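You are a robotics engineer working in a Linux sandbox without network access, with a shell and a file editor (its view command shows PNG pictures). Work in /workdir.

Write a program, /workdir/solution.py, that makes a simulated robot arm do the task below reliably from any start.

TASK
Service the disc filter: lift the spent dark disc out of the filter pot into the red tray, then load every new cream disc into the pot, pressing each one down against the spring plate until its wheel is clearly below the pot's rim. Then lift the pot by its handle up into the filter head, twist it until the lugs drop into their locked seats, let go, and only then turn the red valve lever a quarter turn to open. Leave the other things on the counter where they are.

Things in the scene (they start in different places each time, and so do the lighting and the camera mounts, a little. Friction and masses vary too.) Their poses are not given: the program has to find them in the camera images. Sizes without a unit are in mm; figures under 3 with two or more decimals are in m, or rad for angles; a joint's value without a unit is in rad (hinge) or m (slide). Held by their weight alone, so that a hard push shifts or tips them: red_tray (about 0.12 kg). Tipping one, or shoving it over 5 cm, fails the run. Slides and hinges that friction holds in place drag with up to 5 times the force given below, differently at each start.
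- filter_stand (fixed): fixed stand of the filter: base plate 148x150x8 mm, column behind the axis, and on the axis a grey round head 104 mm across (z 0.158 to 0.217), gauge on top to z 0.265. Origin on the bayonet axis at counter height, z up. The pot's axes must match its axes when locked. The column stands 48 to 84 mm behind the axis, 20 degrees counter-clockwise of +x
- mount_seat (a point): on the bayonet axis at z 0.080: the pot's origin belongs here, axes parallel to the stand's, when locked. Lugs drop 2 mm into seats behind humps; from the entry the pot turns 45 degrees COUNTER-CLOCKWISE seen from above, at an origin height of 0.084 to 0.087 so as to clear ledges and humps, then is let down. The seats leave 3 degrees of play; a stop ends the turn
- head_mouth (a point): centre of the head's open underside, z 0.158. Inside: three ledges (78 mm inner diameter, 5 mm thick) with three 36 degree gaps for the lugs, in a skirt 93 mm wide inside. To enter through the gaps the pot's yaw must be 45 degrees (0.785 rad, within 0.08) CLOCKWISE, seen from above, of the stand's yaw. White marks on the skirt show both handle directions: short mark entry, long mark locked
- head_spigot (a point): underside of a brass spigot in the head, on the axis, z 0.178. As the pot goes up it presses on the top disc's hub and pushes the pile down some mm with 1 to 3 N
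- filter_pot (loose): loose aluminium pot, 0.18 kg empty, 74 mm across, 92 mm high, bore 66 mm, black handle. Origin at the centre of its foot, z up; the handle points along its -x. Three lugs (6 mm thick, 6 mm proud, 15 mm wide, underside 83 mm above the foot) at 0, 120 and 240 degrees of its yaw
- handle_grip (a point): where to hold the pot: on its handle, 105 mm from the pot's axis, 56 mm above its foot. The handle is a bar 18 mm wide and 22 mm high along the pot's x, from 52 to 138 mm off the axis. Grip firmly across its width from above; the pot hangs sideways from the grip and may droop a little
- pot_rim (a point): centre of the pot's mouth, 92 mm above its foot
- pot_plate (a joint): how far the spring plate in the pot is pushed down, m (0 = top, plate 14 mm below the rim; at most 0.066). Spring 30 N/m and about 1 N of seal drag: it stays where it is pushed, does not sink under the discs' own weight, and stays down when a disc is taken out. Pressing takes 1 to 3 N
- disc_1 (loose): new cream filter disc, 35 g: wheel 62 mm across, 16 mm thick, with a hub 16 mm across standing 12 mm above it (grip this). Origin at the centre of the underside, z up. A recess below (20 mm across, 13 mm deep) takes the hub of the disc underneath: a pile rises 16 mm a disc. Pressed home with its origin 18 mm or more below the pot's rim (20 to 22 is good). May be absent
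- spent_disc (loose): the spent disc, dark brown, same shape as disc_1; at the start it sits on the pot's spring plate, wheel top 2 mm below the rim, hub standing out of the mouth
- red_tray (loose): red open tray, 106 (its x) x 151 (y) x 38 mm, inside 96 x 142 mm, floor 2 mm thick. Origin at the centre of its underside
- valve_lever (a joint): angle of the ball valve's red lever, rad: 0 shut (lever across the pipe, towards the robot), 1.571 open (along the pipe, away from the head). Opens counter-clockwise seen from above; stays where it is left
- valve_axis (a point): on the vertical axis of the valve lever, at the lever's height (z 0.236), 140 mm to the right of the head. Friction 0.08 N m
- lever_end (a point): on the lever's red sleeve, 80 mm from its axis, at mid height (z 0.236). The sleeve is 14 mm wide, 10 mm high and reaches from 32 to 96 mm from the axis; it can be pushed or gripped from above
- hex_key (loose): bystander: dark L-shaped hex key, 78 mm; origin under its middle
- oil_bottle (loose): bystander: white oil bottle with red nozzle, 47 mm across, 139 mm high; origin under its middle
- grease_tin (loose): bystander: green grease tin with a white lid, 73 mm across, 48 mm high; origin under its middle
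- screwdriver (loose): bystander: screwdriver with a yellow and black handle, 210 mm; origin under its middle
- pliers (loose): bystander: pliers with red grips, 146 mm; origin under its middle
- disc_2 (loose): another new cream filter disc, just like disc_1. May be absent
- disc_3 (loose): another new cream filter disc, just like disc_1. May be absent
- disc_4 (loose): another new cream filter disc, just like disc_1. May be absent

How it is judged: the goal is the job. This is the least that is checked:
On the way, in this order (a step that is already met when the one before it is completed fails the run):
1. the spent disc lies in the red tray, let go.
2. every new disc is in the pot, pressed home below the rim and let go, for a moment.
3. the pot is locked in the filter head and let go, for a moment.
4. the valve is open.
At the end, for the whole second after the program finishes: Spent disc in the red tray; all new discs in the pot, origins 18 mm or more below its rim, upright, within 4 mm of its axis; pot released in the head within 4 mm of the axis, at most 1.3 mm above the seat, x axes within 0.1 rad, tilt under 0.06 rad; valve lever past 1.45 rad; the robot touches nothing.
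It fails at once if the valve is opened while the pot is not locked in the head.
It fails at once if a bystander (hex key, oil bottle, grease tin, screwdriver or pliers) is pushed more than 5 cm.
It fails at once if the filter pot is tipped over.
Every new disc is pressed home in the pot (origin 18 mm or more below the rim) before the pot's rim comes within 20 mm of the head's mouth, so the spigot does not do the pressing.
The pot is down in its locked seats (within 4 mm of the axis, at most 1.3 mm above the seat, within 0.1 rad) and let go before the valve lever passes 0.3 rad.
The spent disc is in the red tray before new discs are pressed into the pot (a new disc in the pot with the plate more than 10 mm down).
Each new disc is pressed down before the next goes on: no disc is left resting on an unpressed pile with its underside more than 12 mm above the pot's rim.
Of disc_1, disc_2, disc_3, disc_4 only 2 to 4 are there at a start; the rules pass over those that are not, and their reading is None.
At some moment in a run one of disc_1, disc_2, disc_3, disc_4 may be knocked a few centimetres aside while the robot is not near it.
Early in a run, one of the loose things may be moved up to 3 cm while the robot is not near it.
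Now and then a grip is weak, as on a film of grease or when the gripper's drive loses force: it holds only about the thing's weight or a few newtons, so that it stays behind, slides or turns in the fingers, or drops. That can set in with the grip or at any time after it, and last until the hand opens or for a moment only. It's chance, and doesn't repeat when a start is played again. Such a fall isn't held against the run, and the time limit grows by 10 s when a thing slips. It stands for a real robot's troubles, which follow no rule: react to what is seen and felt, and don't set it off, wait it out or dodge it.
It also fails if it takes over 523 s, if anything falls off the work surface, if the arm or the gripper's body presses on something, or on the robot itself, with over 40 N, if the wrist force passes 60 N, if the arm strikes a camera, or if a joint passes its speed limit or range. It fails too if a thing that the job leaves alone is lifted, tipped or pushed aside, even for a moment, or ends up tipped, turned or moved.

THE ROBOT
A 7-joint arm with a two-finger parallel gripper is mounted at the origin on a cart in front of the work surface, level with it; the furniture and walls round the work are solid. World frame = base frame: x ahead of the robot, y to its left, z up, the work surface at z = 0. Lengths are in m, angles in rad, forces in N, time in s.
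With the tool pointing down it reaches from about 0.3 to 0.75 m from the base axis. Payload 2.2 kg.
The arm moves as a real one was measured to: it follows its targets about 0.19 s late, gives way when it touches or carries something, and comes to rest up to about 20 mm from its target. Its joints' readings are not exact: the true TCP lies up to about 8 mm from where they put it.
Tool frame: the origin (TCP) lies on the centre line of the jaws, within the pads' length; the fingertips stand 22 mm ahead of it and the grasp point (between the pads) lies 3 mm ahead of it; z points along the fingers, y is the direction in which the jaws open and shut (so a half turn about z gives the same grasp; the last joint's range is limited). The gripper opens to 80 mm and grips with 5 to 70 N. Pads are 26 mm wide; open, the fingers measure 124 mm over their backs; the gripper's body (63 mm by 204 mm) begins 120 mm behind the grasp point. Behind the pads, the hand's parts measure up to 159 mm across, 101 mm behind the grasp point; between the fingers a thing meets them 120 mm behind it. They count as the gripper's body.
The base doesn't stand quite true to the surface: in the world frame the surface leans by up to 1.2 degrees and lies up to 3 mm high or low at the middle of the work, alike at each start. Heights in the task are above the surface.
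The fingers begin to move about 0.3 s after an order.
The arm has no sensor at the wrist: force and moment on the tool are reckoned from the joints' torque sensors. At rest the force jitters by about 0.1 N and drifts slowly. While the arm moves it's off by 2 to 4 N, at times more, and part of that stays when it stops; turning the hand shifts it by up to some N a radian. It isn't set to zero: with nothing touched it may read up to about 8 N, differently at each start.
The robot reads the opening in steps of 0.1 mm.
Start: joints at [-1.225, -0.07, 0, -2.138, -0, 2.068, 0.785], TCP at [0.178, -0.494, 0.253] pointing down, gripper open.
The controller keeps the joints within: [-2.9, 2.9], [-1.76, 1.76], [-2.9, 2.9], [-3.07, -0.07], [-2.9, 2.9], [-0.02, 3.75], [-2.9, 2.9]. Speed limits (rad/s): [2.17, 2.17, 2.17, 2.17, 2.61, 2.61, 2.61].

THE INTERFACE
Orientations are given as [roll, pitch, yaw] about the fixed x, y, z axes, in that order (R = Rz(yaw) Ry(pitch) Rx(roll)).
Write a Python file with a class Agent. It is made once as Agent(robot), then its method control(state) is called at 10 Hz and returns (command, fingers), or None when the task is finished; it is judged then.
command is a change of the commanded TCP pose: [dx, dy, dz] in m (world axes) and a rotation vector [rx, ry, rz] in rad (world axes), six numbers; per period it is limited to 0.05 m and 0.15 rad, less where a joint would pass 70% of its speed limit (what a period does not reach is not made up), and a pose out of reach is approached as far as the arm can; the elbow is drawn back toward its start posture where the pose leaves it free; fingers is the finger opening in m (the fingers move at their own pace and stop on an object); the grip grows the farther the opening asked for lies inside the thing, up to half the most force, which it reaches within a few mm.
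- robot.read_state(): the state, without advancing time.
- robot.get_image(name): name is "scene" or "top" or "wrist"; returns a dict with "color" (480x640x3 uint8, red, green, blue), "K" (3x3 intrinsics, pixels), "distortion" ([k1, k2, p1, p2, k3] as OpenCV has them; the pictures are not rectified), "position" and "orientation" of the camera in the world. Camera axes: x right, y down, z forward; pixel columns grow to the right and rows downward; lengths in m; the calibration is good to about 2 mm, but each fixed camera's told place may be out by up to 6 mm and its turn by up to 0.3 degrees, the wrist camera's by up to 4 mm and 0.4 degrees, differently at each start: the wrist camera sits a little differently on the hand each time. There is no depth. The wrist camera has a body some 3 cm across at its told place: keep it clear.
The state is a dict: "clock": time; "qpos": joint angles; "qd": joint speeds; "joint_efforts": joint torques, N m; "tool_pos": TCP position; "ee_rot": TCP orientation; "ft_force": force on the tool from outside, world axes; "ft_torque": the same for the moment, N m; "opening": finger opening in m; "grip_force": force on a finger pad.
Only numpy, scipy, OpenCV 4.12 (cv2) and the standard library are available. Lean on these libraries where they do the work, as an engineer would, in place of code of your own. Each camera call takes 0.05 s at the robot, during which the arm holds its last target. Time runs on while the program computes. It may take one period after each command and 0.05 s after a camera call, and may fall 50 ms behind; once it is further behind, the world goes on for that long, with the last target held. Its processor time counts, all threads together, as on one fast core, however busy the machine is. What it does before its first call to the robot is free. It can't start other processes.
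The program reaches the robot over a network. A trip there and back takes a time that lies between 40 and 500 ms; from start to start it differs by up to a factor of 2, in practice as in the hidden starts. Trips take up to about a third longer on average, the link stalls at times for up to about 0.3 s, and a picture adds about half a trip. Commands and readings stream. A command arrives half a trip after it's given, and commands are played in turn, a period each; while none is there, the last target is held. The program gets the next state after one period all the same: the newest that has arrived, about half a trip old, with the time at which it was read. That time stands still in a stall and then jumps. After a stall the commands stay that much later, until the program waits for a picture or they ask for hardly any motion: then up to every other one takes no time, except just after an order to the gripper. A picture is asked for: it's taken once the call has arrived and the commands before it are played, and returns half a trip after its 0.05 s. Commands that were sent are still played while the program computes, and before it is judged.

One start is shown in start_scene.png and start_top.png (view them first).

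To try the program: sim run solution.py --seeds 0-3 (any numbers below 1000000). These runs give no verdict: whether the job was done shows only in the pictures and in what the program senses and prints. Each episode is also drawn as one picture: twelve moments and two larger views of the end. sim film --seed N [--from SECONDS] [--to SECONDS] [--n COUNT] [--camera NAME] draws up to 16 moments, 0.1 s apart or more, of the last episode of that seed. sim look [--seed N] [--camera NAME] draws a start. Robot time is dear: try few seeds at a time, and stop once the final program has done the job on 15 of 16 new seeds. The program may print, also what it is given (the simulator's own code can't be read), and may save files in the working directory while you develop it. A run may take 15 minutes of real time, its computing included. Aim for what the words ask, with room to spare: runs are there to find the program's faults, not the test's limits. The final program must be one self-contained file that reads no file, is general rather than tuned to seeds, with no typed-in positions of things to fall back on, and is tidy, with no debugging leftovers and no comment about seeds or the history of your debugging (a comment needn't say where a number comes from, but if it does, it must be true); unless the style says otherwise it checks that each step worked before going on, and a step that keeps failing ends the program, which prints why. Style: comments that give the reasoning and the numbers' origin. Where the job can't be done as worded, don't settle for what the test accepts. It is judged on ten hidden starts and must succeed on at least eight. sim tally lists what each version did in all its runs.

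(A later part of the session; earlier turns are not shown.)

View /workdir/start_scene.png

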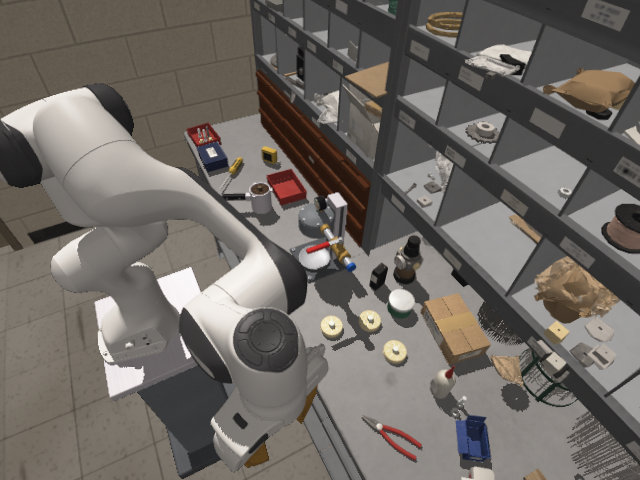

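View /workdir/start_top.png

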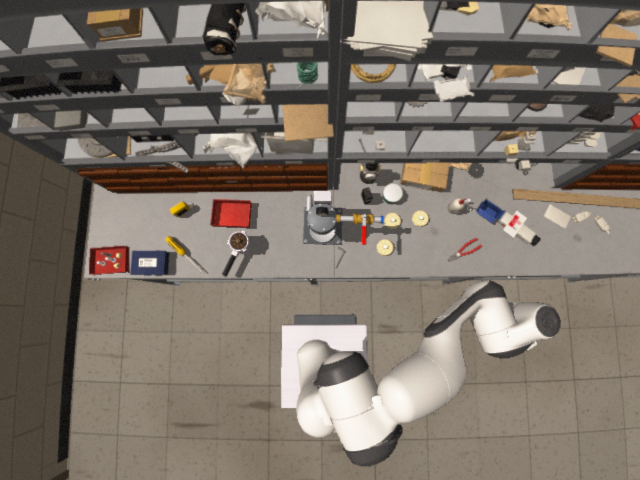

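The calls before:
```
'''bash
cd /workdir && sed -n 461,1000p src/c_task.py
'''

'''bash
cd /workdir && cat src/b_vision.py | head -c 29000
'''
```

```text
        yield from self.grip(2 * WHEEL_R, shift(*place))
        yield from self.move(*leaning(0.03, first, last), speed=0.05, spin=0.4)
        yield from self.arrive()
        with suppress(Blocked):     # on its edge, the wheel's centre stands 11 mm higher than before
            yield from self.push(leaning(0.014, 0, last)[-1], limit=8, speed=0.02, tolerance=0.002)
        yield from self.let_go(OPEN)
        yield from self.move(*leaning(0.05, last, 0), spin=0.5)
        yield from self.arrive()
        return place

    # -------------------------------------------------------------- the spent disc

    def remove_spent(self, again):
        place = self.pot[:3, 3]
        if again:
            yield from self.park()
            top = self.look_from_top()
            self.tray, place = find_tray(top), find_spent(top, RIM)
        self.tray = upright(self.on_counter(self.tray[:3, 3]), yaw_of(self.tray))
        # With its camera towards the robot the hand is narrowest towards the shelves behind the tray.
        plan = {"liked_yaw": np.pi, "later": [raised(self.tray, 0.002)]}
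        if not again or np.linalg.norm(place[:2] - self.pot[:2, 3]) < 0.05:
            yield from self.take_spent_from_pot(**plan)
        else:
            disc = yield from self.search_counter(find_spent(top, WHEEL_H), spent_outline)
            if self.lies_in_tray(disc):
                return
            if upside_down(disc):
                yield from self.take_upturned(disc, spent_outline)
            else:
                yield from self.take_disc(disc, spent_outline, True, **plan)
        yield from self.put_in_tray()

    def take_spent_from_pot(self, liked_yaw, later):
        """Measures the pot from two sides.  The dark wheel does not stand out against the bore, so
        it is the hub that shows whether the disc sits in the pot or has come down on the rim."""
        yaw, lean = plan_hub_grasp([raised(self.pot, RIM - SPENT_DEPTH), *later], [(self.stand, STAND)], liked_yaw)
        self.fingers = OPEN
        yield from self.travel(self.over_pot(yaw, LOOK_AHEAD - 0.01))
        views = [(yield from self.look())]
        self.measure_pot(views)
        seated = raised(self.pot, RIM - SPENT_DEPTH)
        if best_fit(views[0], hub_outline, [seated], 0.002, spread(0.001, 0.002)).support < 0.5:
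            found = slanted_disc(views[0], spent_outline, seated[:3, 3], self.pot[2, 3] + POT_HEIGHTS, 0.04)
            if found.support > 0.6 and np.linalg.norm(found.pose[:2, 3] - seated[:2, 3]) > 0.003:
                yield from self.take_disc(found.pose, spent_outline, True, liked_yaw, later)
                return
        yield from self.move(hub_grasp(seated, yaw, lean) @ shift(z=-0.045), speed=0.12)
        views.append((yield from self.look()))
        self.measure_pot(views)
        seated = upright(apply(self.pot, (0, 0, RIM - SPENT_DEPTH)), yaw)
        self.fingers = HUB_OPENING
        yield from self.close_in(hub_grasp(seated, yaw, lean), 2 * HUB_R, seated)

    def put_in_tray(self):
        disc = self.arm.reference @ self.held

        def hand_at(T, height, yaw):
            return self.hand_for(upright(self.on_counter(T[:3, 3], height), yaw))

        yaw = yaw_of(disc)
        yield from self.move(self.hand_for(disc @ shift(z=0.015)), hand_at(disc, OVER_RIM, yaw), speed=0.06)
        if self.arm.state["opening"] > WHEEL_R:
            # Round a wheel, the fingers can only open along the tray's length.  How an upturned disc
            # is slanted does not matter, so the hand is free to lean away from the shelves.
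            self.held, yaw = inv(wheel_grasp(0, -0.2)), np.pi + yaw_of(self.tray)
            yield from self.travel(hand_at(self.tray, OVER_RIM, yaw))
        else:
            yield from self.move(hand_at(self.tray, OVER_RIM, yaw), speed=0.2)
            yield from self.arrive()
        # The tray may have been moved since the top picture.  If the disc and the fingers hide too
        # much of it, that picture has to do; the look after letting go shows how it went.
        view = yield from self.look()
        view.hide_wheel(view.tool @ self.held)
        found = best_fit(view, tray_outline, [self.tray], 0.045, spread(0.01, 0.002, 0, 0.1))
        self.tray = found.pose if found.support > 0.35 else self.tray
        # The disc may have slid down in the fingers a little: stop 4 mm over the tray's floor.
        yield from self.move(hand_at(self.tray, 0.055, yaw), speed=0.1)
        yield from self.push(hand_at(self.tray, 0.006, yaw), limit=10, speed=0.04, tolerance=0.002)
        yield from self.back_off(0.1)
        found = fallen_disc((yield from self.look()), spent_outline, self.tray[:3, 3] + (0, 0, 0.002), 0.02)
        if not self.lies_in_tray(trusted(found, "the spent disc", 0.5)):
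            raise Trouble("the spent disc is not in the tray")

    def lies_in_tray(self, disc):
        """The tray's inside leaves the wheel's centre 17 and 40 mm of room; 8 more for the cameras.
        A disc that is hub up and leans on a wall does not count: that one is laid down again."""
        centre = apply(inv(self.tray) @ disc, (0, 0, WHEEL_H / 2))
        return np.all(np.abs(centre) < (0.025, 0.048, UPTURNED_Z + 0.01)) and (upside_down(disc) or tilt_of(disc) < 0.15)

    # -------------------------------------------------------------- the new discs

    def load_disc(self, again):
        on_pot = (yield from self.disc_on_pot()) if self.check_pot_first else None
        if on_pot is not None:
            yield from self.take_disc(on_pot, disc_outline, True, POT_YAW)
        else:
            place = yield from self.next_disc(again)
            disc, disturbed = upright(self.on_counter(place)), again or self.has_moved(place)
            if disturbed:
                disc = yield from self.search_counter(place, disc_outline)
            if upside_down(disc):
                self.say("the disc lies upside down")
                yield from self.take_upturned(disc, disc_outline)
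                disc = yield from self.search_counter((yield from self.turn_over()), disc_outline)
                if upside_down(disc):
                    raise Trouble("the disc has fallen back upside down")
            yield from self.take_disc(disc, disc_outline, disturbed)
        yield from self.carry_to_pot()
        yield from self.insert()
        self.loaded += 1

    def disc_on_pot(self):
        """Pose of a disc that has fallen into the pot or onto its rim, if there is one."""
        view = yield from self.look_down_on(self.pot[:3, 3])
        found = slanted_disc(view, disc_outline, self.pot[:3, 3], self.pot[2, 3] + POT_HEIGHTS, 0.04)
        depth = self.pot[2, 3] + RIM - found.pose[2, 3]
        if found.support > 0.5 and shows_ribs(view, found.pose) and (depth < PRESSED - 0.008 or not self.loaded):
            return found.pose
        self.check_pot_first = False
        return None

    def has_moved(self, place):
        return min(np.linalg.norm((place - first)[:2]) for first in self.places) > 0.012

    def discs_on_counter(self, **threshold):
        """Places of the new discs, without the one that may show in the pot."""
        top = self.look_from_top()
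        in_pot = top.on_plane(top.project([apply(self.pot, (0, 0, RIM))]), WHEEL_H)[0]
        return [p for p in find_discs(top, **threshold) if np.linalg.norm((p - in_pot)[:2]) > 0.035]

    def next_disc(self, again):
        """Place of the next new disc, from a fresh picture: it may have been knocked aside.  Those
        nearest the lane go first, so that none is carried over another.  One that has fallen
        goes last, when there is room to turn it over."""
        places = [] if again else self.discs_on_counter()
        if len(places) < len(self.places) - self.loaded:
            yield from self.park()
            places = self.discs_on_counter()
        if places:
            lane = apply(self.stand, (-0.13, -0.21, 0))
            return min(places, key=lambda p: 1 + p[1] if self.has_moved(p) else np.linalg.norm(p - lane))
        # A fallen disc may be partly hidden by the stand.  It cannot be far from where it fell.
        if self.lost_at is not None:
            for place in self.discs_on_counter(least=0.3):
                if np.linalg.norm((place - self.lost_at)[:2]) < 0.2:
                    return place
        raise Trouble("no new disc is to be seen on the counter")

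    def in_lane(self, x, y, yaw):
        """Hand pose over a place given in the stand's frame.  The disc is kept level, unless the
        hand would have to lean towards the stand for that."""
        lean = max(-coordinates(inv(self.held))[4], 0)
        return shift(*apply(self.stand, (x, y, 0))[:2], LANE_Z) @ hand_down(yaw, lean)

    def carry_to_pot(self):
        """Low along the front of the stand, so that a disc that slips out lands flat and in reach."""
        lifted = self.hand_for(self.arm.reference @ self.held @ shift(z=0.02))
        out = lifted @ shift(z=0.02 - HOVER)
        way = [out, raised(out, max(LANE_Z - out[2, 3], 0))]
        x, y, _ = apply(inv(self.stand), out[:3, 3])
        lane = -0.096 - PAD_HALF - 0.022        # 22 mm between the fingers and the lever's tip
        if y < VALVE[1] + 0.03:
            if x > lane + 0.02:
                way.append(self.in_lane(lane + 0.02, min(y, -0.28), yaw_of(out)))
            way.append(self.in_lane(lane, max(y, VALVE[1] - 0.07), 0))
            way.append(self.in_lane(lane, VALVE[1] + 0.06, 0))
        if y < 0.06:
            way.append(self.in_lane(lane + 0.01, 0.08, 0.5))
        yield from self.move(lifted, speed=0.06)
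        before_pot = upright(self.pot[:3, 3], POT_YAW) @ shift(-LOOK_AHEAD, 0, OVER_RIM)
        yield from self.move(*way, self.hand_for(before_pot), speed=0.2)
        yield from self.arrive()

    def measure_held_disc(self, view):
        """Updates the disc's pose in the hand.  After a slip it hangs lower, and askew."""
        disc = view.tool @ self.held
        found = best_fit(view, wheel_outline, [disc], 0.008, spread(0.003, 0.004, 0.03))
        if found.support < 0.85:
            hub = shift(z=HUB_TOP - 0.004)
            guesses = [disc @ hub @ pose((0, 0, z), (0, a, 0)) @ inv(hub)
                       for z in (0, -0.005) for a in np.linspace(-0.45, 0.45, 7)]
            askew = best_fit(view, wheel_outline, guesses, 0.008, [0.003, 0.001, 0.004, 0.02, 0.08, 0])
            found = askew if askew.support > found.support + 0.1 else found
        self.held = inv(view.tool) @ trusted(found, "the held disc", 0.6)

    def insert(self):
        """Sets the held disc into the pot, 6 mm short of home, and loosens the jaws."""
        view = yield from self.look()
        self.measure_held_disc(view)
        view.hide_wheel(view.tool @ self.held)
        self.measure_pot([view])
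        aim = np.zeros(3)
        if self.loaded:
            # The bore and the hub below each leave 2 mm: go halfway between their centres.
            below = best_fit(view, stacked_outline, [raised(self.pot, RIM - PRESSED)], 0.003, spread(0.002, 0.0005))
            if below.support > 0.6:
                aim[:2] = np.clip(apply(inv(self.pot), below.pose[:3, 3])[:2] / 2, -0.001, 0.001)
        mouth = upright(apply(self.pot, aim + (0, 0, RIM)), POT_YAW)
        yield from self.move(self.hand_for(raised(mouth, 0.019)), speed=0.12)
        yield from self.move(self.hand_for(raised(mouth, 0.012)), speed=0.012)
        yield from self.settle(0.0006)
        # A disc that slips out from here on drops into the bore, where it is meant to go.
        self.least_grip, self.axes = None, UPRIGHT_ONLY
        yield from self.push(self.hand_for(raised(mouth, 0.006 - PRESSED)), limit=12, speed=0.014, tolerance=0.002)
        yield from self.let_go(0.026)
        self.check_pot_first = False

    def free_from_disc(self):
        """A disc still in the hand is set down left of the stand's front corner, to be gripped anew."""
        self.lost_at = self.arm.tool[:3, 3]
        self.check_pot_first |= np.linalg.norm(self.lost_at[:2] - self.pot[:2, 3]) < 0.15
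        if self.holding():
            here = self.arm.reference
            yield from self.move(raised(here, LANE_Z - here[2, 3]), speed=0.06)
            # With the camera towards the robot, the hand can go down beside the head.
            spot = shift(*apply(self.stand, (-0.115, 0.08, 0))[:2], LANE_Z) @ hand_down(np.pi)
            yield from self.move(spot, speed=0.15)
            yield from self.arrive()
            height = apply(spot @ self.held, around(WHEEL_R, 0, circle(12)))[:, 2].min() - self.pot[2, 3]
            yield from self.move(raised(spot, 0.02 - height), speed=0.1)
            with suppress(Blocked):
                yield from self.push(raised(spot, 0.002 - height), limit=8, speed=0.015, tolerance=0.002)
        yield from self.back_off()

    def press_disc(self, again):
        """With the jaws loose round the hub, the fingertips alone set the depth, however it was held."""
        def tips_at(depth):
            return raised(hub_grasp(raised(self.pot, RIM - depth), POT_YAW, 0), -TIP_GAP)

        if again:
            self.fingers = 0.026
            yield from self.move(raised(tips_at(0), 0.02), speed=0.1)
            yield from self.settle(0.002)
        yield from self.move(tips_at(0 if again else PRESSED - 0.007), speed=0.02, spin=0.3)
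        self.axes = UPRIGHT_ONLY
        yield from self.push(tips_at(self.press_depth), limit=14, speed=0.008)
        self.relax()
        yield from self.move(raised(self.arm.reference, 0.02), speed=0.05)
        # Two views 65 mm apart give the top disc's depth under the rim to about 0.5 mm.
        self.fingers = OPEN
        views = []
        for ahead in (0.0, LOOK_AHEAD - 0.01):
            yield from self.move(self.over_pot(POT_YAW, ahead), speed=0.12)
            views.insert(0, (yield from self.look()))
        self.measure_pot(views)
        start = slide_search(views[0], stacked_outline, raised(self.pot, RIM - PRESSED), 0.004)[0]
        disc = trusted(fit(views, stacked_outline, start, spread(0.003, 0.006, 0.02)), "the top disc", 0.45)
        x, y, z = 1000 * apply(inv(raised(self.pot, RIM)), disc[:3, 3])
        report = f"the top disc is {-z:.1f} mm below the rim and {np.hypot(x, y):.1f} mm off the axis"
        self.press_depth += np.clip(PRESSED + z / 1000, -0.001, 0.002)
        if -z < 19.5 or np.hypot(x, y) > 3 or tilt_of(disc) > 0.08:
            raise Trouble(report)
        self.say(report)

    # -------------------------------------------------------------- the pot

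    def in_head(self, yaw, height):
        """The pot's pose on the bayonet axis."""
        return self.stand @ turn(yaw) @ shift(z=height)

    def lock_pot(self, again):
        if not again:
            self.fingers = HANDLE_OPENING
            lookout = self.pot @ HANDLE_GRASP @ shift(z=-0.07)
            yield from self.move(raised(self.arm.reference, 0.03), lookout @ shift(z=-0.04), lookout)
        hanging = yield from self.find_handle()
        if hanging and self.is_locked():
            return
        yield from self.grip_handle()
        if hanging:
            # The rim is out of sight, so the droop cannot be measured; it is taken to be as usual.
            self.held = self.held @ PIVOT @ pose(rotvec=(0, DROOP, 0)) @ inv(PIVOT)
            start = yaw_of(inv(self.stand) @ self.pot)
            self.axes = UPRIGHT_ONLY
            yield from self.push(self.hand_for(self.in_head(start, TWIST_Z)), limit=12, speed=0.008)
        else:
            start = ENTRY_YAW
            yield from self.raise_into_head()
        yield from self.twist(start)
        if not ((yield from self.find_handle()) and self.is_locked()):
            raise Trouble("the pot is not in its locked seats")

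    def find_handle(self):
        """Updates the pot's pose from its handle, which is all that shows of it under the head.
        Tells whether the pot hangs in the head; the handle's size in the picture decides that."""
        yield from self.arrive()
        view = yield from self.look()
        yaws = np.arange(ENTRY_YAW, LOCKED_YAW + 0.1, 0.03)
        hanging = best_fit(view, handle_outline, [self.in_head(a, SEAT) for a in yaws], 0.003,
                           spread(0.001, 0.002, 0.01, 0.03))
        if hanging.support > 0.7:
            self.pot = hanging.pose
            return True
        x, y, _ = (self.pot @ PIVOT)[:3, 3]
        guesses = [upright((x, y, self.stand[2, 3] + z + HANDLE_Z), yaw_of(self.pot) + a)
                   for z in (0, DISH_TOP) for a in np.linspace(-0.4, 0.4, 17)]
        found = best_fit(view, seen_from(PIVOT, handle_outline), guesses, 0.06, spread(0.005, 0.005, 0.005, 0.05))
        self.pot = trusted(found, "the pot's handle", 0.6) @ inv(PIVOT)
        return False

    def is_locked(self):
        """Within the seats' 3 degrees of play the lugs are past the humps, and the pot has dropped."""
        off = difference(inv(self.in_head(LOCKED_YAW, SEAT)) @ self.pot, np.eye(4))
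        self.say(f"the pot hangs {off[5]:+.3f} rad and {1000 * off[2]:+.1f} mm from its seat")
        return -0.04 < off[5] < 0.08 and off[2] < 0.003

    def grip_handle(self):
        yield from self.close_in(self.pot @ HANDLE_GRASP, 0.018, self.pot, 0.032)
        # The least slackening lets the pot swing down about the grip, so here that is watched too.
        self.least_grip = FIRM
        self.arm.load = (9.81 * (0.18 + 0.035 * len(self.places)), apply(self.held, (-0.012, 0, 0.05)))

    def in_hand(self, view, outline):
        """Fit of the held pot, which can have turned, or slid a little, between the pads."""
        return fit([view], seen_from(PIVOT, outline), view.tool @ self.held @ PIVOT,
                   [0.004, 0.002, 0.004, 0.02, 0.1, 0.03], reaches=(14, 9, 5, 3, 2, 1.5))

    def raise_into_head(self):
        entry = self.stand @ turn(ENTRY_YAW)
        yield from self.move(self.hand_for(upright(np.r_[self.pot[:2, 3], self.stand[2, 3] + CARRY_Z], yaw_of(self.pot))),
                             speed=0.03)
        under_head = np.linalg.norm((self.pot - entry)[:2, 3]) < 0.1
        yield from self.move(self.hand_for(self.stand @ STANDBY), speed=0.06 if under_head else 0.12)
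        yield from self.arrive()
        view = yield from self.look()
        pot = trusted(self.in_hand(view, pot_outline), "the held pot", 0.6) @ inv(PIVOT)
        if tilt_of(pot) > 0.12:
            raise Trouble("the pot has turned in the fingers")
        self.held = inv(view.tool) @ pot
        handle = inv(view.tool) @ self.in_hand(view, handle_outline).pose

        def check_grip(view):
            """A greasy grip is not felt, but the handle shows it.  Sound ones vary by 2 mm at the rim."""
            now = inv(view.tool) @ self.in_hand(view, handle_outline).pose
            if np.linalg.norm(apply((now - handle) @ inv(PIVOT), (0, 0, RIM))) > 0.006:
                raise Trouble("the pot has turned in the fingers")

        yield from self.move(self.hand_for(raised(entry, CARRY_Z)), self.hand_for(raised(entry, BELOW_MOUTH - 0.004)),
                             limit=12, speed=0.06)
        yield from self.settle(0.001)
        view = yield from self.look()
        check_grip(view)
        found = best_fit(view, stand_outline, [self.stand], 0.01, spread(0.003, 0.002, 0.005, 0.01))
        self.stand = trusted(found, "the head", 0.4)
        yield from self.move(self.hand_for(self.in_head(ENTRY_YAW, BELOW_MOUTH)), speed=0.012)
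        yield from self.settle(0.0006)
        self.axes = UPRIGHT_ONLY
        yield from self.push(self.hand_for(self.in_head(ENTRY_YAW, TWIST_Z)), limit=12, speed=0.01)
        check_grip((yield from self.look()))

    def turning(self, start, end):
        return [self.hand_for(self.in_head(a, TWIST_Z)) for a in np.linspace(start, end, 12)[1:]]

    def twist(self, start):
        """Turns the pot as far as the stop, 1.5 degrees past the seats' middle, and lets it down."""
        references = self.path(*self.turning(start, LOCKED_YAW + 0.025), spin=0.14)
        yield from self.follow(references + references[-1:] * 10, limit=12)
        yield from self.let_pot_down()

    def let_pot_down(self):
        self.axes, self.least_grip = NO_AXES, None
        self.arm.load = (0.0, np.zeros(3))
        yield from self.move(raised(self.arm.reference, SEAT - TWIST_Z), speed=0.006)
        yield from self.hold(10)
        yield from self.leave_pot()

    def leave_pot(self):
        if self.held is not None:
            self.pot = self.arm.tool @ self.held
        yield from self.let_go(HANDLE_OPENING)
        yield from self.back_off(0.06)

    def free_from_pot(self):
        """Leaves the pot hanging in the head if its lugs are well over the ledges.  Otherwise it is
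        backed out the way it came, and set down on the counter, where it rights itself."""
        if self.holding():
            with suppress(Blocked):
                pot = inv(self.stand) @ self.arm.tool @ self.held
                if pot[2, 3] > SEAT and yaw_of(pot) > ENTRY_YAW + ON_LEDGES:
                    yield from self.move(self.turning(0, yaw_of(pot))[-1], speed=0.02, spin=0.14)
                    yield from self.let_pot_down()
                    return
                yield from self.set_pot_down(pot)
        if self.held is not None or self.arm.state["opening"] < HANDLE_OPENING - 0.004:
            yield from self.leave_pot()
        else:
            yield from self.move(self.pot @ HANDLE_GRASP @ shift(z=-0.09), speed=0.08)

    def set_pot_down(self, pot):
        """`pot` is the held pot's pose in the stand's frame."""
        self.axes = NO_AXES
        if pot[2, 3] > SEAT:
            yield from self.move(*self.turning(yaw_of(inv(self.stand) @ self.arm.reference @ self.held), ENTRY_YAW), spin=0.14)
            yield from self.hold(10)
        if np.linalg.norm(pot[:2, 3]) < np.linalg.norm(STANDBY[:2, 3]) - 0.005:
            low = self.stand @ upright((*pot[:2, 3], CARRY_Z), ENTRY_YAW if pot[2, 3] > SEAT else yaw_of(pot))
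            yield from self.move(self.hand_for(low), limit=14, speed=0.025)
            yield from self.move(self.hand_for(self.stand @ STANDBY), limit=14, speed=0.05)
        self.axes = UPRIGHT_ONLY
        self.arm.load = (0.0, np.zeros(3))
        pot = self.arm.reference @ self.held
        ground = upright(np.r_[pot[:2, 3], self.stand[2, 3] + 0.001], yaw_of(pot))
        yield from self.push(self.hand_for(ground), limit=9, speed=0.02, tolerance=0.002)

    # -------------------------------------------------------------- the valve

    def find_lever(self):
        """The lever's pose on the valve's axis, and its angle."""
        axis = self.stand @ shift(*VALVE)
        guesses = [axis @ turn(a) for a in np.arange(-0.1, 1.75, 0.05)]
        found = best_fit((yield from self.look()), lever_outline, guesses, 0.007, spread(0.003, 0.002, 0, 0.05))
        lever = trusted(found, "the lever", 0.4)
        return lever, yaw_of(inv(axis) @ lever)

    def open_valve(self, again):
        # The fingertips reach 3 mm below the sleeve, and so stay over the pipe at the end.
        grasp = shift(-0.08, 0, TIP - 0.008) @ hand_down(0)
        lookout = self.stand @ shift(*VALVE) @ turn(np.pi / 4) @ shift(-0.1, 0, 0.13) @ hand_down(0)
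        self.fingers = HUB_OPENING
        yield from self.travel(lookout)
        lever, angle = yield from self.find_lever()
        if not again or angle < 1.5:
            yield from self.move(raised(lever @ grasp, 0.04), speed=0.15)
            yield from self.settle(0.004)
            yield from self.push(lever @ grasp, limit=9, speed=0.04, tolerance=0.0015)
            yield from self.grip(0.014, lever)
            # The fingers push the lever like a fork, whether or not they keep a firm hold of it.
            self.axes = UPRIGHT_ONLY
            turns = [lever @ turn(a) @ grasp for a in np.linspace(0, np.pi / 2 + 0.03 - angle, 16)[1:]]
            yield from self.move(*turns, limit=22, spin=0.4)
            self.axes = ALL_AXES
            with suppress(Blocked):     # that is the valve's stop
                yield from self.follow(self.settled(0.003, 25), limit=10)
            yield from self.back_off()
            yield from self.move(lookout, speed=0.15)
            _, angle = yield from self.find_lever()
        self.say(f"the lever stands at {angle:.2f} rad")
        if angle < 1.5:
            raise Trouble("the valve is not fully open")
```

```text

# ------------------------------------------------------------------ pictures

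class View:
    """One picture with its camera pose."""

    def __init__(self, shot):
        self.rgb = shot["color"].astype(np.float32)
        self.K, self.distortion = np.asarray(shot["K"], float), np.asarray(shot["distortion"], float)
        self.camera = pose_rpy(shot["position"], shot["orientation"])
        self.tool = None                                    # wrist pictures only
        self.free = np.ones(self.rgb.shape[:2], np.uint8)   # 0 where the fingers are in the way

    def project(self, points):
        """Pixels of world points.  The lens model folds back far outside the picture: clip there."""
        local = apply(inv(self.camera), points)
        rays = np.clip(local[:, :2] / np.maximum(local[:, 2:], 0.02), -1.1, 1.1)
        rays = np.c_[rays, np.ones(len(rays))]
        return cv2.projectPoints(rays, np.zeros(3), np.zeros(3), self.K, self.distortion)[0].reshape(-1, 2)

    def on_plane(self, pixels, z):
        """World points at height z that are seen at the given pixels."""
        rays = cv2.undistortPoints(np.asarray(pixels, float).reshape(-1, 1, 2), self.K, self.distortion)
        rays = np.c_[rays.reshape(-1, 2), np.ones(len(rays))] @ self.camera[:3, :3].T
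        eye = self.camera[:3, 3]
        return eye + rays * (z - eye[2]) / rays[:, 2:]

    def sees(self, pixels, margin=3):
        height, width = self.free.shape
        inside = np.all((pixels >= margin) & (pixels < [width - margin, height - margin]), axis=1)
        u, v = np.where(inside[:, None], pixels, 0).astype(int).T
        return inside & (self.free[v, u] > 0)

    def colours(self, points):
        """White-balanced colours at those of the world points that are in sight."""
        pixels = self.project(points)
        u, v = pixels[self.sees(pixels)].round().astype(int).T
        return self.balanced[v, u]

    def hide(self, pixels):
        """Marks the pixels' convex hull, and the blur round it, as hiding what lies behind."""
        hull = cv2.convexHull(pixels.round().astype(np.int32))
        cv2.fillConvexPoly(self.free, hull, 0)
        cv2.polylines(self.free, [hull], True, 0, 7)

    def hide_wheel(self, disc):
        self.hide(self.project(apply(disc, np.vstack([around(WHEEL_R, z, circle(24)) for z in (0, WHEEL_H)]))))

    def hide_fingers(self, opening):
        for side in (1, -1):
            back, near, far, pad = self.project(apply(self.tool, finger_corners(opening, side)))
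            self.hide(np.array([near, far, near + 10 * (back - near), far + 4 * (pad - far)]))

    @cached_property
    def balanced(self):
        """The picture with the grey counter, which fills most of it, scaled to (1, 1, 1)."""
        pixels = self.rgb[::8, ::8].reshape(-1, 3)
        grey = pixels[(np.ptp(pixels, axis=1) < 0.27 * pixels.max(axis=1)) & (pixels[:, 1] > 70)]
        return cv2.GaussianBlur(self.rgb, (0, 0), 0.7) / np.percentile(grey, 65, axis=0).astype(np.float32)

    @cached_property
    def channels(self):
        """The pictures that outlines are sought in, by name."""
        red, green, blue = np.moveaxis(self.balanced, 2, 0)
        # Cream is told from grey by its lack of blue, in light and shade alike.  Strong light
        # bleaches it to white, so being clearly brighter than the counter counts too.
        cream = np.maximum((green - blue) / (green + 0.05) / 0.2, (green - 1.08) / 0.15)
        return {"red": red, "green": green, "blue": blue, "cream": 0.5 * np.clip(cream, 0, 1),
                "redness": np.clip(red - green, 0, None)}


# ------------------------------------------------------------------ outlines of the parts
# An outline is a list of Edges in the part's frame.  Tangents run counter-clockwise, seen from
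# the camera, round the side that is meant; sign is +1 if that side is the brighter one in the
# channel, -1 if it is the darker one, and 0 if that depends on the light.  Sizes that are not in
# the description, and the tenths by which bevelled edges seem to differ from it, come from
# fitting the outlines to many wrist pictures at once.

Edges = namedtuple("Edges", "points tangents channel sign")


def around(radius, z, angles):
    return np.c_[radius * np.cos(angles), radius * np.sin(angles), z + 0 * angles]


def circle(count):
    return np.linspace(-np.pi, np.pi, count, endpoint=False)


def arc(radius, z, angles, channel, sign, centre=(0, 0, 0)):
    return Edges(around(radius, z, angles) + centre, around(1.0, 0, angles + np.pi / 2), channel, sign)


def line(a, b, count, channel, sign):
    along = np.subtract(b, a) / np.linalg.norm(np.subtract(b, a))
    return Edges(np.linspace(a, b, count), np.tile(along, (count, 1)), channel, sign)


def faces(eye, radius, angles):
    """Where the wall of an upright cylinder faces the eye."""
    return eye[0] * np.cos(angles) + eye[1] * np.sin(angles) > radius


def bar_sides(x0, x1, y, half_width, low, high, eye, count, channel, sign):
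    """The two long sides of a bar along x: the foot of a side that is seen, else its top."""
    edges = []
    for side in (1, -1):
        edge = y + side * half_width
        z = low if side * (eye[1] - edge) > 0 else high
        edges.append(line(*[(x, edge, z) for x in (x1, x0)[::side]], count, channel, sign))
    return edges


def finger_corners(opening, side):
    """A fingertip as the camera sees it: a point up its back, the near and the far corner of the
    tip, and a point up its pad.  The back's slope and the few tenths by which the blurred outline
    stands proud were measured in the pictures.  Touching things that the camera had measured
    showed that the visible corners lie 3.5 mm short of where the fingers make contact."""
    x, y, z = PAD_HALF + 0.0003, side * (opening / 2 - 0.0002), TIP - 0.0035
    return np.array([(x, y + side * 0.0155, z - 0.029), (x, y, z), (-x, y, z), (-x, y, z - 0.05)])


def finger_outline(opening, _eye):
    edges = []
    for side in (1, -1):
        corners = finger_corners(opening, side)[::side]
        edges += [line(0.88 * a + 0.12 * b, 0.12 * a + 0.88 * b, 14, "blue", -1)
                  for a, b in zip(corners, corners[1:])]
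    return edges


def wheel_outline(eye, channel="cream", sign=1):
    """Silhouette of the wheel, whose edges are bevelled by about 1 mm."""
    angles = circle(90)
    z = np.where(faces(eye, WHEEL_R, angles), 0.001, WHEEL_H - 0.001)
    return [arc(WHEEL_R - 0.0002, z, angles, channel, sign)]


def hub_outline(_eye):
    """The bevelled top of the hub, which is lighter than the wheel in both kinds of disc."""
    return [arc(HUB_R - 0.0007, HUB_TOP, circle(32), "blue", 1)]


FLIP = pose((0, 0, WHEEL_H), (np.pi, 0, 0))     # swaps the wheel's faces, and is its own inverse


def disc_outline(eye, channel="cream", sign=1):
    """The wheel, with the hub or with the recess, whichever side the eye is on."""
    if eye[2] > 0:
        return wheel_outline(eye, channel, sign) + hub_outline(eye)
    return moved(wheel_outline(apply(FLIP, eye), channel, sign) + [arc(RECESS_R, WHEEL_H, circle(32), "red", 0)], FLIP)


def spent_outline(eye):
    """The brown wheel has less red in it than the counter, the pot or the tray."""
    return disc_outline(eye, "red", -1)


def stacked_outline(eye):
    """A new disc down in the pot, where the rim hides the near side of the wheel."""
    angles = circle(72)
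    far_side = angles[~faces(eye, WHEEL_R + 0.02, angles)]
    return hub_outline(eye) + [arc(WHEEL_R - 0.0005, WHEEL_H - 0.001, far_side, "green", 1)]


def rim_outline(_eye):
    """The bare aluminium of the rim is bluer than anything in or round the pot."""
    return [arc(POT_R - 0.0004, RIM, circle(72), "blue", 1), arc(BORE_R + 0.0001, RIM, circle(72), "blue", -1)]


def handle_outline(eye):
    """The handle's corners are rounded, so its silhouette lies only 6 mm above or below its middle."""
    low, high = HANDLE_Z - 0.006, HANDLE_Z + 0.006
    return bar_sides(-0.132, -0.058, 0, 0.0089, low, high, eye, 24, "green", -1) + [
        line((-0.054, -0.005, high + 0.004), (-0.054, 0.005, high + 0.004), 6, "green", -1),
        line((-0.139, 0.004, high), (-0.139, -0.004, high), 6, "green", -1)]


def pot_outline(eye):
    edges = rim_outline(eye) + handle_outline(eye)
    for angle in circle(3) + np.pi:
        lug = apply(turn(angle) @ shift(z=0.0885), [(.0385, -.0074, 0), (.0415, -.0074, 0), (.0429, -.006, 0),
                                                    (.0429, .006, 0), (.0415, .0074, 0), (.0385, .0074, 0)])
        edges += [line(a, b, count, "blue", 1) for a, b, count in zip(lug[::2], lug[1::2], (2, 5, 2))]
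    return edges


def lever_outline(eye):
    """The lever's red sleeve, in a frame on the valve's axis; shut, it points along -x."""
    return bar_sides(-0.092, -0.036, 0, 0.0066, -0.0025, 0.0025, eye, 16, "redness", 1) + [
        line((-0.0955, 0.004, 0.002), (-0.0955, -0.004, 0.002), 4, "redness", 1),
        line((-0.0326, -0.004, 0.002), (-0.0326, 0.004, 0.002), 4, "redness", 1)]


def past_head(edges, eye):
    """Those points of the edges, in the stand's frame, that the head does not hide from the eye."""
    kept = []
    for e in edges:
        passing = [e.points + (eye - e.points) * (z - e.points[:, 2:]) / (eye[2] - e.points[:, 2:]) for z in (MOUTH, 0.205)]
        clear = np.min(np.linalg.norm(np.array(passing)[..., :2], axis=2), axis=0) > HEAD_R + 0.002
        kept.append(e._replace(points=e.points[clear], tangents=e.tangents[clear]))
    return kept


def head_outline(eye):
    """The skirt's lower edge and the white bolt heads on top."""
    angles = np.radians(np.linspace(60, 250, 120))
    edges = [arc(HEAD_R - 0.0003, MOUTH, angles[faces(eye, HEAD_R + 0.004, angles)], "green", 0)]
    return edges + [arc(0.0035, 0, circle(12), "green", 1, centre)
                    for centre in around(0.0432, 0.210, np.radians([70, 130, 190, 250]))]


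def base_outline(eye):
    """The dark base plate, the light dish on it, and the white rings of its front bolts."""
    edges = bar_sides(-0.054, 0.08, -0.0004, 0.075, 0.001, 0.007, eye, 24, "green", -1) + [
        line((-0.0612, 0.068, 0.001), (-0.0612, -0.068, 0.001), 24, "green", -1),
        arc(0.0501, DISH_TOP, np.radians(np.linspace(60, 300, 40)), "green", 1, (-0.0051, -0.0005, 0))]
    edges += [arc(0.0057, 0.0125, circle(10), "green", 1, (-0.0514, y, 0)) for y in (0.0638, -0.0645)]
    return past_head(edges, eye)


def moved(edges, T):
    return [e._replace(points=apply(T, e.points), tangents=e.tangents @ T[:3, :3].T) for e in edges]


def seen_from(frame, outline):
    """The outline in another frame of the part, so that a fit turns it about that frame's origin."""
    return lambda eye: moved(outline(apply(frame, eye)), inv(frame))


def stand_outline(eye):
    return head_outline(eye) + base_outline(eye) + moved(lever_outline(eye - VALVE), shift(*VALVE))


def tray_outline(eye):
    """A frame on the tray's underside; its two pairs of sides are those of two crossed bars."""
    across = turn(np.pi / 2)
    return (bar_sides(-0.045, 0.045, 0, 0.0755, 0.002, 0.038, eye, 20, "redness", 1)
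            + moved(bar_sides(-0.068, 0.068, 0, 0.053, 0.002, 0.038, apply(inv(across), eye), 30, "redness", 1), across))


# ------------------------------------------------------------------ fitting outlines to pictures

Fit = namedtuple("Fit", "pose support count")    # share of `count` points in sight that lie on an edge


def visible_edges(view, outline, T):
    """The outline's points that are in sight, their pixels and outward normals, and what to seek."""
    edges = outline(apply(inv(T), view.camera[:3, 3]))
    points, tangents = np.vstack([e.points for e in edges]), np.vstack([e.tangents for e in edges])
    channel = np.concatenate([[e.channel] * len(e.points) for e in edges])
    sign = np.concatenate([[e.sign] * len(e.points) for e in edges])
    pixels = view.project(apply(T, points))
    along = view.project(apply(T, points + 1e-4 * tangents)) - pixels
    normals = np.c_[-along[:, 1], along[:, 0]] / (np.linalg.norm(along, axis=1, keepdims=True) + 1e-12)
    seen = view.sees(pixels)
    return points[seen], pixels[seen], normals[seen], channel[seen], sign[seen]


def strength(drop, sign):
    """Rates a drop in brightness per pixel from 0 to 1, so that faint edges in shade count too."""
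    drop = np.where(sign == 0, np.abs(drop), np.maximum(drop * sign, 0))
    return drop / (drop + 0.025)


def nearest_edges(view, pixels, normals, channel, sign, reach):
    """For each point, the offset along its normal of the best edge within reach, and its strength."""
    offsets = np.arange(-reach - 1.5, reach + 1.51, 0.25)
    along = np.c_[normals[:, 1], -normals[:, 0]]
    samples = (pixels[:, None, None] + offsets[:, None, None] * normals[:, None, None]
               + np.array([-1.5, 0, 1.5])[:, None] * along[:, None, None])
    profile = np.zeros((len(pixels), len(offsets)))
    for name in set(channel):
        part = samples[channel == name]
        profile[channel == name] = map_coordinates(view.channels[name], [part[..., 1], part[..., 0]],
                                                   order=1, mode="nearest").mean(axis=2)
    rating = strength(-4 * gaussian_filter1d(profile, 2, axis=1, order=1, mode="nearest"), sign[:, None])
    peak = (rating >= np.roll(rating, 1, axis=1)) & (rating > np.roll(rating, -1, axis=1)) & (np.abs(offsets) <= reach)
    best = np.argmax(peak * rating * np.exp(-0.5 * (offsets / reach) ** 2), axis=1)
    found = (peak * rating)[np.arange(len(best)), best]
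    return offsets[best], np.where(found > 0.25, found, 0)


def slide_search(view, outline, T, distance):
    """T moved sideways, by up to `distance`, to where the outline best lies on edges, and the score."""
    points, pixels, normals, channel, sign = visible_edges(view, outline, T)
    if len(points) < 12:
        return T, 0.0
    centre = apply(T, points).mean(axis=0)
    reach = int(distance * view.K[0, 0] / np.linalg.norm(centre - view.camera[:3, 3])) + 1
    slopes = {name: [cv2.copyMakeBorder(-cv2.Sobel(view.channels[name], cv2.CV_32F, *d, scale=1 / 8) * view.free,
                                        *[reach + 1] * 4, cv2.BORDER_CONSTANT) for d in ((1, 0), (0, 1))]
              for name in set(channel)}
    score = 0
    for (u, v), normal, name, s in list(zip(pixels.round().astype(int) + 1, normals, channel, sign))[::2]:
        du, dv = (slope[v:v + 2 * reach + 1, u:u + 2 * reach + 1] for slope in slopes[name])
        score = score + strength(du * float(normal[0]) + dv * float(normal[1]), s)
    _, best, _, place = cv2.minMaxLoc(cv2.GaussianBlur(score, (0, 0), 1.0))
    there = view.on_plane(view.project([centre])[0] + place - reach, centre[2])[0]
    return shift(*(there - centre)) @ T, 2 * best / len(points)


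def fit(views, outline, T, spread, prior=None, reaches=(5, 3, 2, 1.5)):
    """Refines pose T so that the outline lies on edges in all views.

    `spread` holds the standard deviations of the six ways, in the part's own axes, in which it
    may differ from `prior` (T unless given).  Shadows give false edges, hence the robust loss.
    """
    prior = T if prior is None else prior
    spread = np.maximum(spread, 1e-6)
    x = difference(inv(prior) @ T, np.eye(4)) / spread * (spread > 1e-6)

    def placed(x):
        return prior @ pose(*np.split(x * spread, 2))

    def misses(x):
        return np.concatenate([np.sum((view.project(apply(placed(x), points)) - targets) * normals, axis=1)
                               for view, points, targets, normals, _ in matches])

    for reach in reaches:
        matches = []
        for view in views:
            points, pixels, normals, channel, sign = visible_edges(view, outline, placed(x))
            if len(points):
                offsets, weights = nearest_edges(view, pixels, normals, channel, sign, reach)
                matches.append((view, points, pixels + offsets[:, None] * normals, normals, weights))
        if not matches:
            return Fit(T, 0.0, 0)
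        weights = np.concatenate([m[4] for m in matches])
        scale = reach / 3           # Cauchy's loss on the pixels, a plain square on the prior

        def residuals(step):
            miss = misses(x + step) / scale
            return np.r_[weights * np.sign(miss) * np.sqrt(np.log1p(miss ** 2)) * scale, x + step]

        x = x + least_squares(residuals, np.zeros(6), method="lm", ftol=1e-3, max_nfev=50).x
    return Fit(placed(x), np.mean((weights > 0) & (np.abs(misses(x)) < 1.0)), len(weights))


def spread(along=0.0, up=0.0, tilt=0.0, yaw=0.0):
    return np.array([along, along, up, tilt, tilt, yaw])


def best_fit(view, outline, guesses, distance, ways):
    """The best of the fits that start from the four most promising of many guesses."""
    starts = sorted((slide_search(view, outline, T, distance) for T in guesses), key=lambda start: -start[1])
    fits = [fit([view], outline, T, ways) for T, _ in starts[:4]]
    return max(fits, key=lambda found: found.support * (found.count >= 20))


def trusted(found, what, least):
    """A fit's pose, if enough of the outline is in sight and lies on edges."""
    if found.support < least or found.count < 20:
        raise Trouble(f"cannot make out {what} in the wrist picture")
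    return found.pose


def slanted_disc(view, outline, place, heights, distance):
    """A disc, hub up, that may lie at a slant on something, with its origin near one of the
    heights.  The wheel's ellipse gives the amount of the slant, the hub tells which way it goes."""
    slants = np.vstack([np.zeros(3), around(0.22, 0, circle(6)), around(0.45, 0, circle(10))])
    guesses = [pose((*place[:2], z), slant) for z in heights for slant in slants]
    return best_fit(view, outline, guesses, distance, spread(0.01, 0.01, 0.1))


def upturned_disc(view, outline, place, distance):
    """A disc that lies upside down on the level surface through `place`."""
    guesses = [raised(pose(place, slant), UPTURNED_Z) @ shift(z=-WHEEL_H / 2) @ FLIP
               for slant in [np.zeros(3), *around(UPTURNED_SLANT, 0, circle(16))]]
    return best_fit(view, outline, guesses, distance, spread(0.01, 0.004, 0.06))


def shows_ribs(view, disc):
    """Whether the eight light ribs of a disc's top are there.  Tops score 0.015 or more, in light
    and shade; a disc's underside and the pot's plate, which can have the same outline, under 0.001."""
    angles = circle(96)
    pixels = view.project(apply(disc, around(0.02, WHEEL_H, angles)))
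    ring = np.log(map_coordinates(view.channels["blue"], pixels.T[::-1], order=1, mode="nearest") + 0.02)
    ridges = np.clip(ring - median_filter(ring, 11, mode="wrap"), 0, 0.3) * view.sees(pixels)
    return abs(np.mean(ridges * np.exp(8j * angles))) > 0.006


def fallen_disc(view, outline, place, distance):
    """A disc that has fallen on the level surface through `place`, with either side up."""
    found = slanted_disc(view, outline, place, place[2] + np.array([0, 0.012]), distance)
    return found if shows_ribs(view, found.pose) else upturned_disc(view, outline, place, distance)


def handle_yaw(view, pot):
    """The pot's pose turned about its axis to where its black handle is."""
    def darkness(T):
        middle, beside = (view.colours(apply(T, [(x, s * y, HANDLE_Z + 0.008) for s in (1, -1)
                                                 for x in np.linspace(-0.125, -0.06, 8)])) for y in (0.004, 0.018))
        if min(len(middle), len(beside)) < 5:
            return -np.inf
        return np.log(np.median(beside.max(axis=1)) / (np.percentile(middle.max(axis=1), 80) + 0.02))
    turns = circle(120)
    dark = np.array([darkness(pot @ turn(a)) for a in turns])
    if dark.max() < 0.4:
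        return pot
    best = turns[np.argmax(dark)]
    near = (dark > 0.7 * dark.max()) & (np.abs(wrap(turns - best)) < 0.2)
    return pot @ turn(best + wrap(turns[near] - best).mean())


# ------------------------------------------------------------------ the top camera

class CounterMap:
    """The top picture resampled onto a level plane at height z, in cells of 2 mm."""

    CELL = 0.002

    def __init__(self, view, z):
        self.z = z
        x, y = np.meshgrid(np.arange(FRONT_X - 0.03, SHELF_X + 0.02, self.CELL),
                           np.arange(-SIDE_Y, SIDE_Y, self.CELL), indexing="ij")
        self.points = np.dstack([x, y, np.full_like(x, z)])
        pixels = view.project(self.points.reshape(-1, 3)).reshape(*x.shape, 2).astype(np.float32)
        rgb = cv2.remap(view.rgb, pixels, None, cv2.INTER_LINEAR) + 1
        self.red, self.green, self.blue = np.moveaxis(rgb / np.median(rgb, axis=(0, 1)), 2, 0)

    def rectangles(self, mask):
        """Centre, length, width, direction of the length, and how full it is, of each blob."""
        for contour in cv2.findContours(mask.astype(np.uint8), cv2.RETR_EXTERNAL, cv2.CHAIN_APPROX_NONE)[0]:
            (column, row), (a, b), _ = cv2.minAreaRect(contour)
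            if min(a, b) >= 2:
                m = cv2.moments(contour)
                yield (self.points[0, 0] + (row * self.CELL, column * self.CELL, 0),
                       max(a, b) * self.CELL, min(a, b) * self.CELL,
                       0.5 * np.arctan2(2 * m["mu11"], m["mu02"] - m["mu20"]), m["m00"] / (a * b))

    def red_rectangles(self):
        return self.rectangles((self.red > 1.7 * self.green) & (self.red > 0.5))

    def ring(self, image, radius, count=16):
        """The image as seen from each cell at `count` points on a circle round it."""
        offsets = (around(radius, 0, circle(count))[:, :2] / self.CELL).round().astype(int)
        return np.array([np.roll(image, -offset, axis=(0, 1)) for offset in offsets])

    def peaks(self, score, least):
        """Places of the score's separate maxima, best first."""
        score, found = cv2.GaussianBlur(score.astype(np.float32), (0, 0), 0.8), []
        while score.max() > least and len(found) < 8:
            column, row = cv2.minMaxLoc(score)[3]
            found.append(self.points[row, column])
            cv2.circle(score, (column, row), int(0.05 / self.CELL), 0, -1)
        return found


def find_tray(top):
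    for centre, length, width, direction, full in CounterMap(top, 0.03).red_rectangles():
        if 0.125 < length < 0.175 and 0.085 < width < 0.125 and full > 0.7:
            return upright(centre * (1, 1, 0), direction % np.pi - np.pi / 2)
    raise Trouble("no red tray in the top picture")


def find_stand(top):
    """The shut lever is the only red bar of its size, and it lies along the stand's x."""
    for centre, length, width, direction, full in CounterMap(top, VALVE[2]).red_rectangles():
        if 0.055 < length < 0.078 and 0.009 < width < 0.024 and full > 0.7 and abs(direction) < 0.6:
            return upright(centre, direction) @ shift(0.064) @ shift(*-VALVE)
    raise Trouble("no shut valve lever in the top picture")


def find_spent(top, z):
    """Place on the counter under the spent disc, whose top is at height z: a dark brown round."""
    plane = CounterMap(top, z)
    brown = np.float32((plane.red > 1.12 * plane.blue) & (plane.red < 2.4 * plane.green) & (plane.green < 0.7))
    step = np.sort(plane.ring(plane.red, 0.036) - plane.ring(plane.red, 0.026), axis=0)[3]
    before_drawers = plane.points[..., 0] < SHELF_X - WHEEL_R - 0.01        # they are brown too
    found = plane.peaks(plane.ring(brown, 0.02).mean(axis=0) * step * before_drawers, 0.04)
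    if not found:
        raise Trouble("no spent disc in the top picture")
    return found[0] * (1, 1, 0)


def find_discs(top, least=0.62):
    """Centres of cream rounds of the wheel's size, the clearest first.  The tin's white lid is too
    wide to pass, and brass and the tools' yellow are too deep a colour."""
    plane = CounterMap(top, WHEEL_H)
    yellow = (plane.green - plane.blue) / plane.green
    pale = np.float32((yellow < 0.42) & (plane.red < 1.15 * plane.green))
    cream = np.clip(np.maximum(yellow / 0.12, (plane.green - 1.06) / 0.12), 0, 1) * pale
    inside = np.minimum(plane.ring(cream, 0.025), plane.ring(cream, 0.016))
    tinted = np.median(np.maximum(plane.ring(yellow, 0.030), plane.ring(yellow, 0.026)) - plane.ring(yellow, 0.040), axis=0)
    # Discs score 0.8 or more, with a tint of 0.04 or more; white things 0.65 and 0.02 at most.
    score = (inside * (1 - plane.ring(cream, 0.037))).mean(axis=0) * np.clip(0.7 + 10 * tinted, 0.5, 1.1)
    return [p * (1, 1, 0) for p in plane.peaks(score, least)]
```

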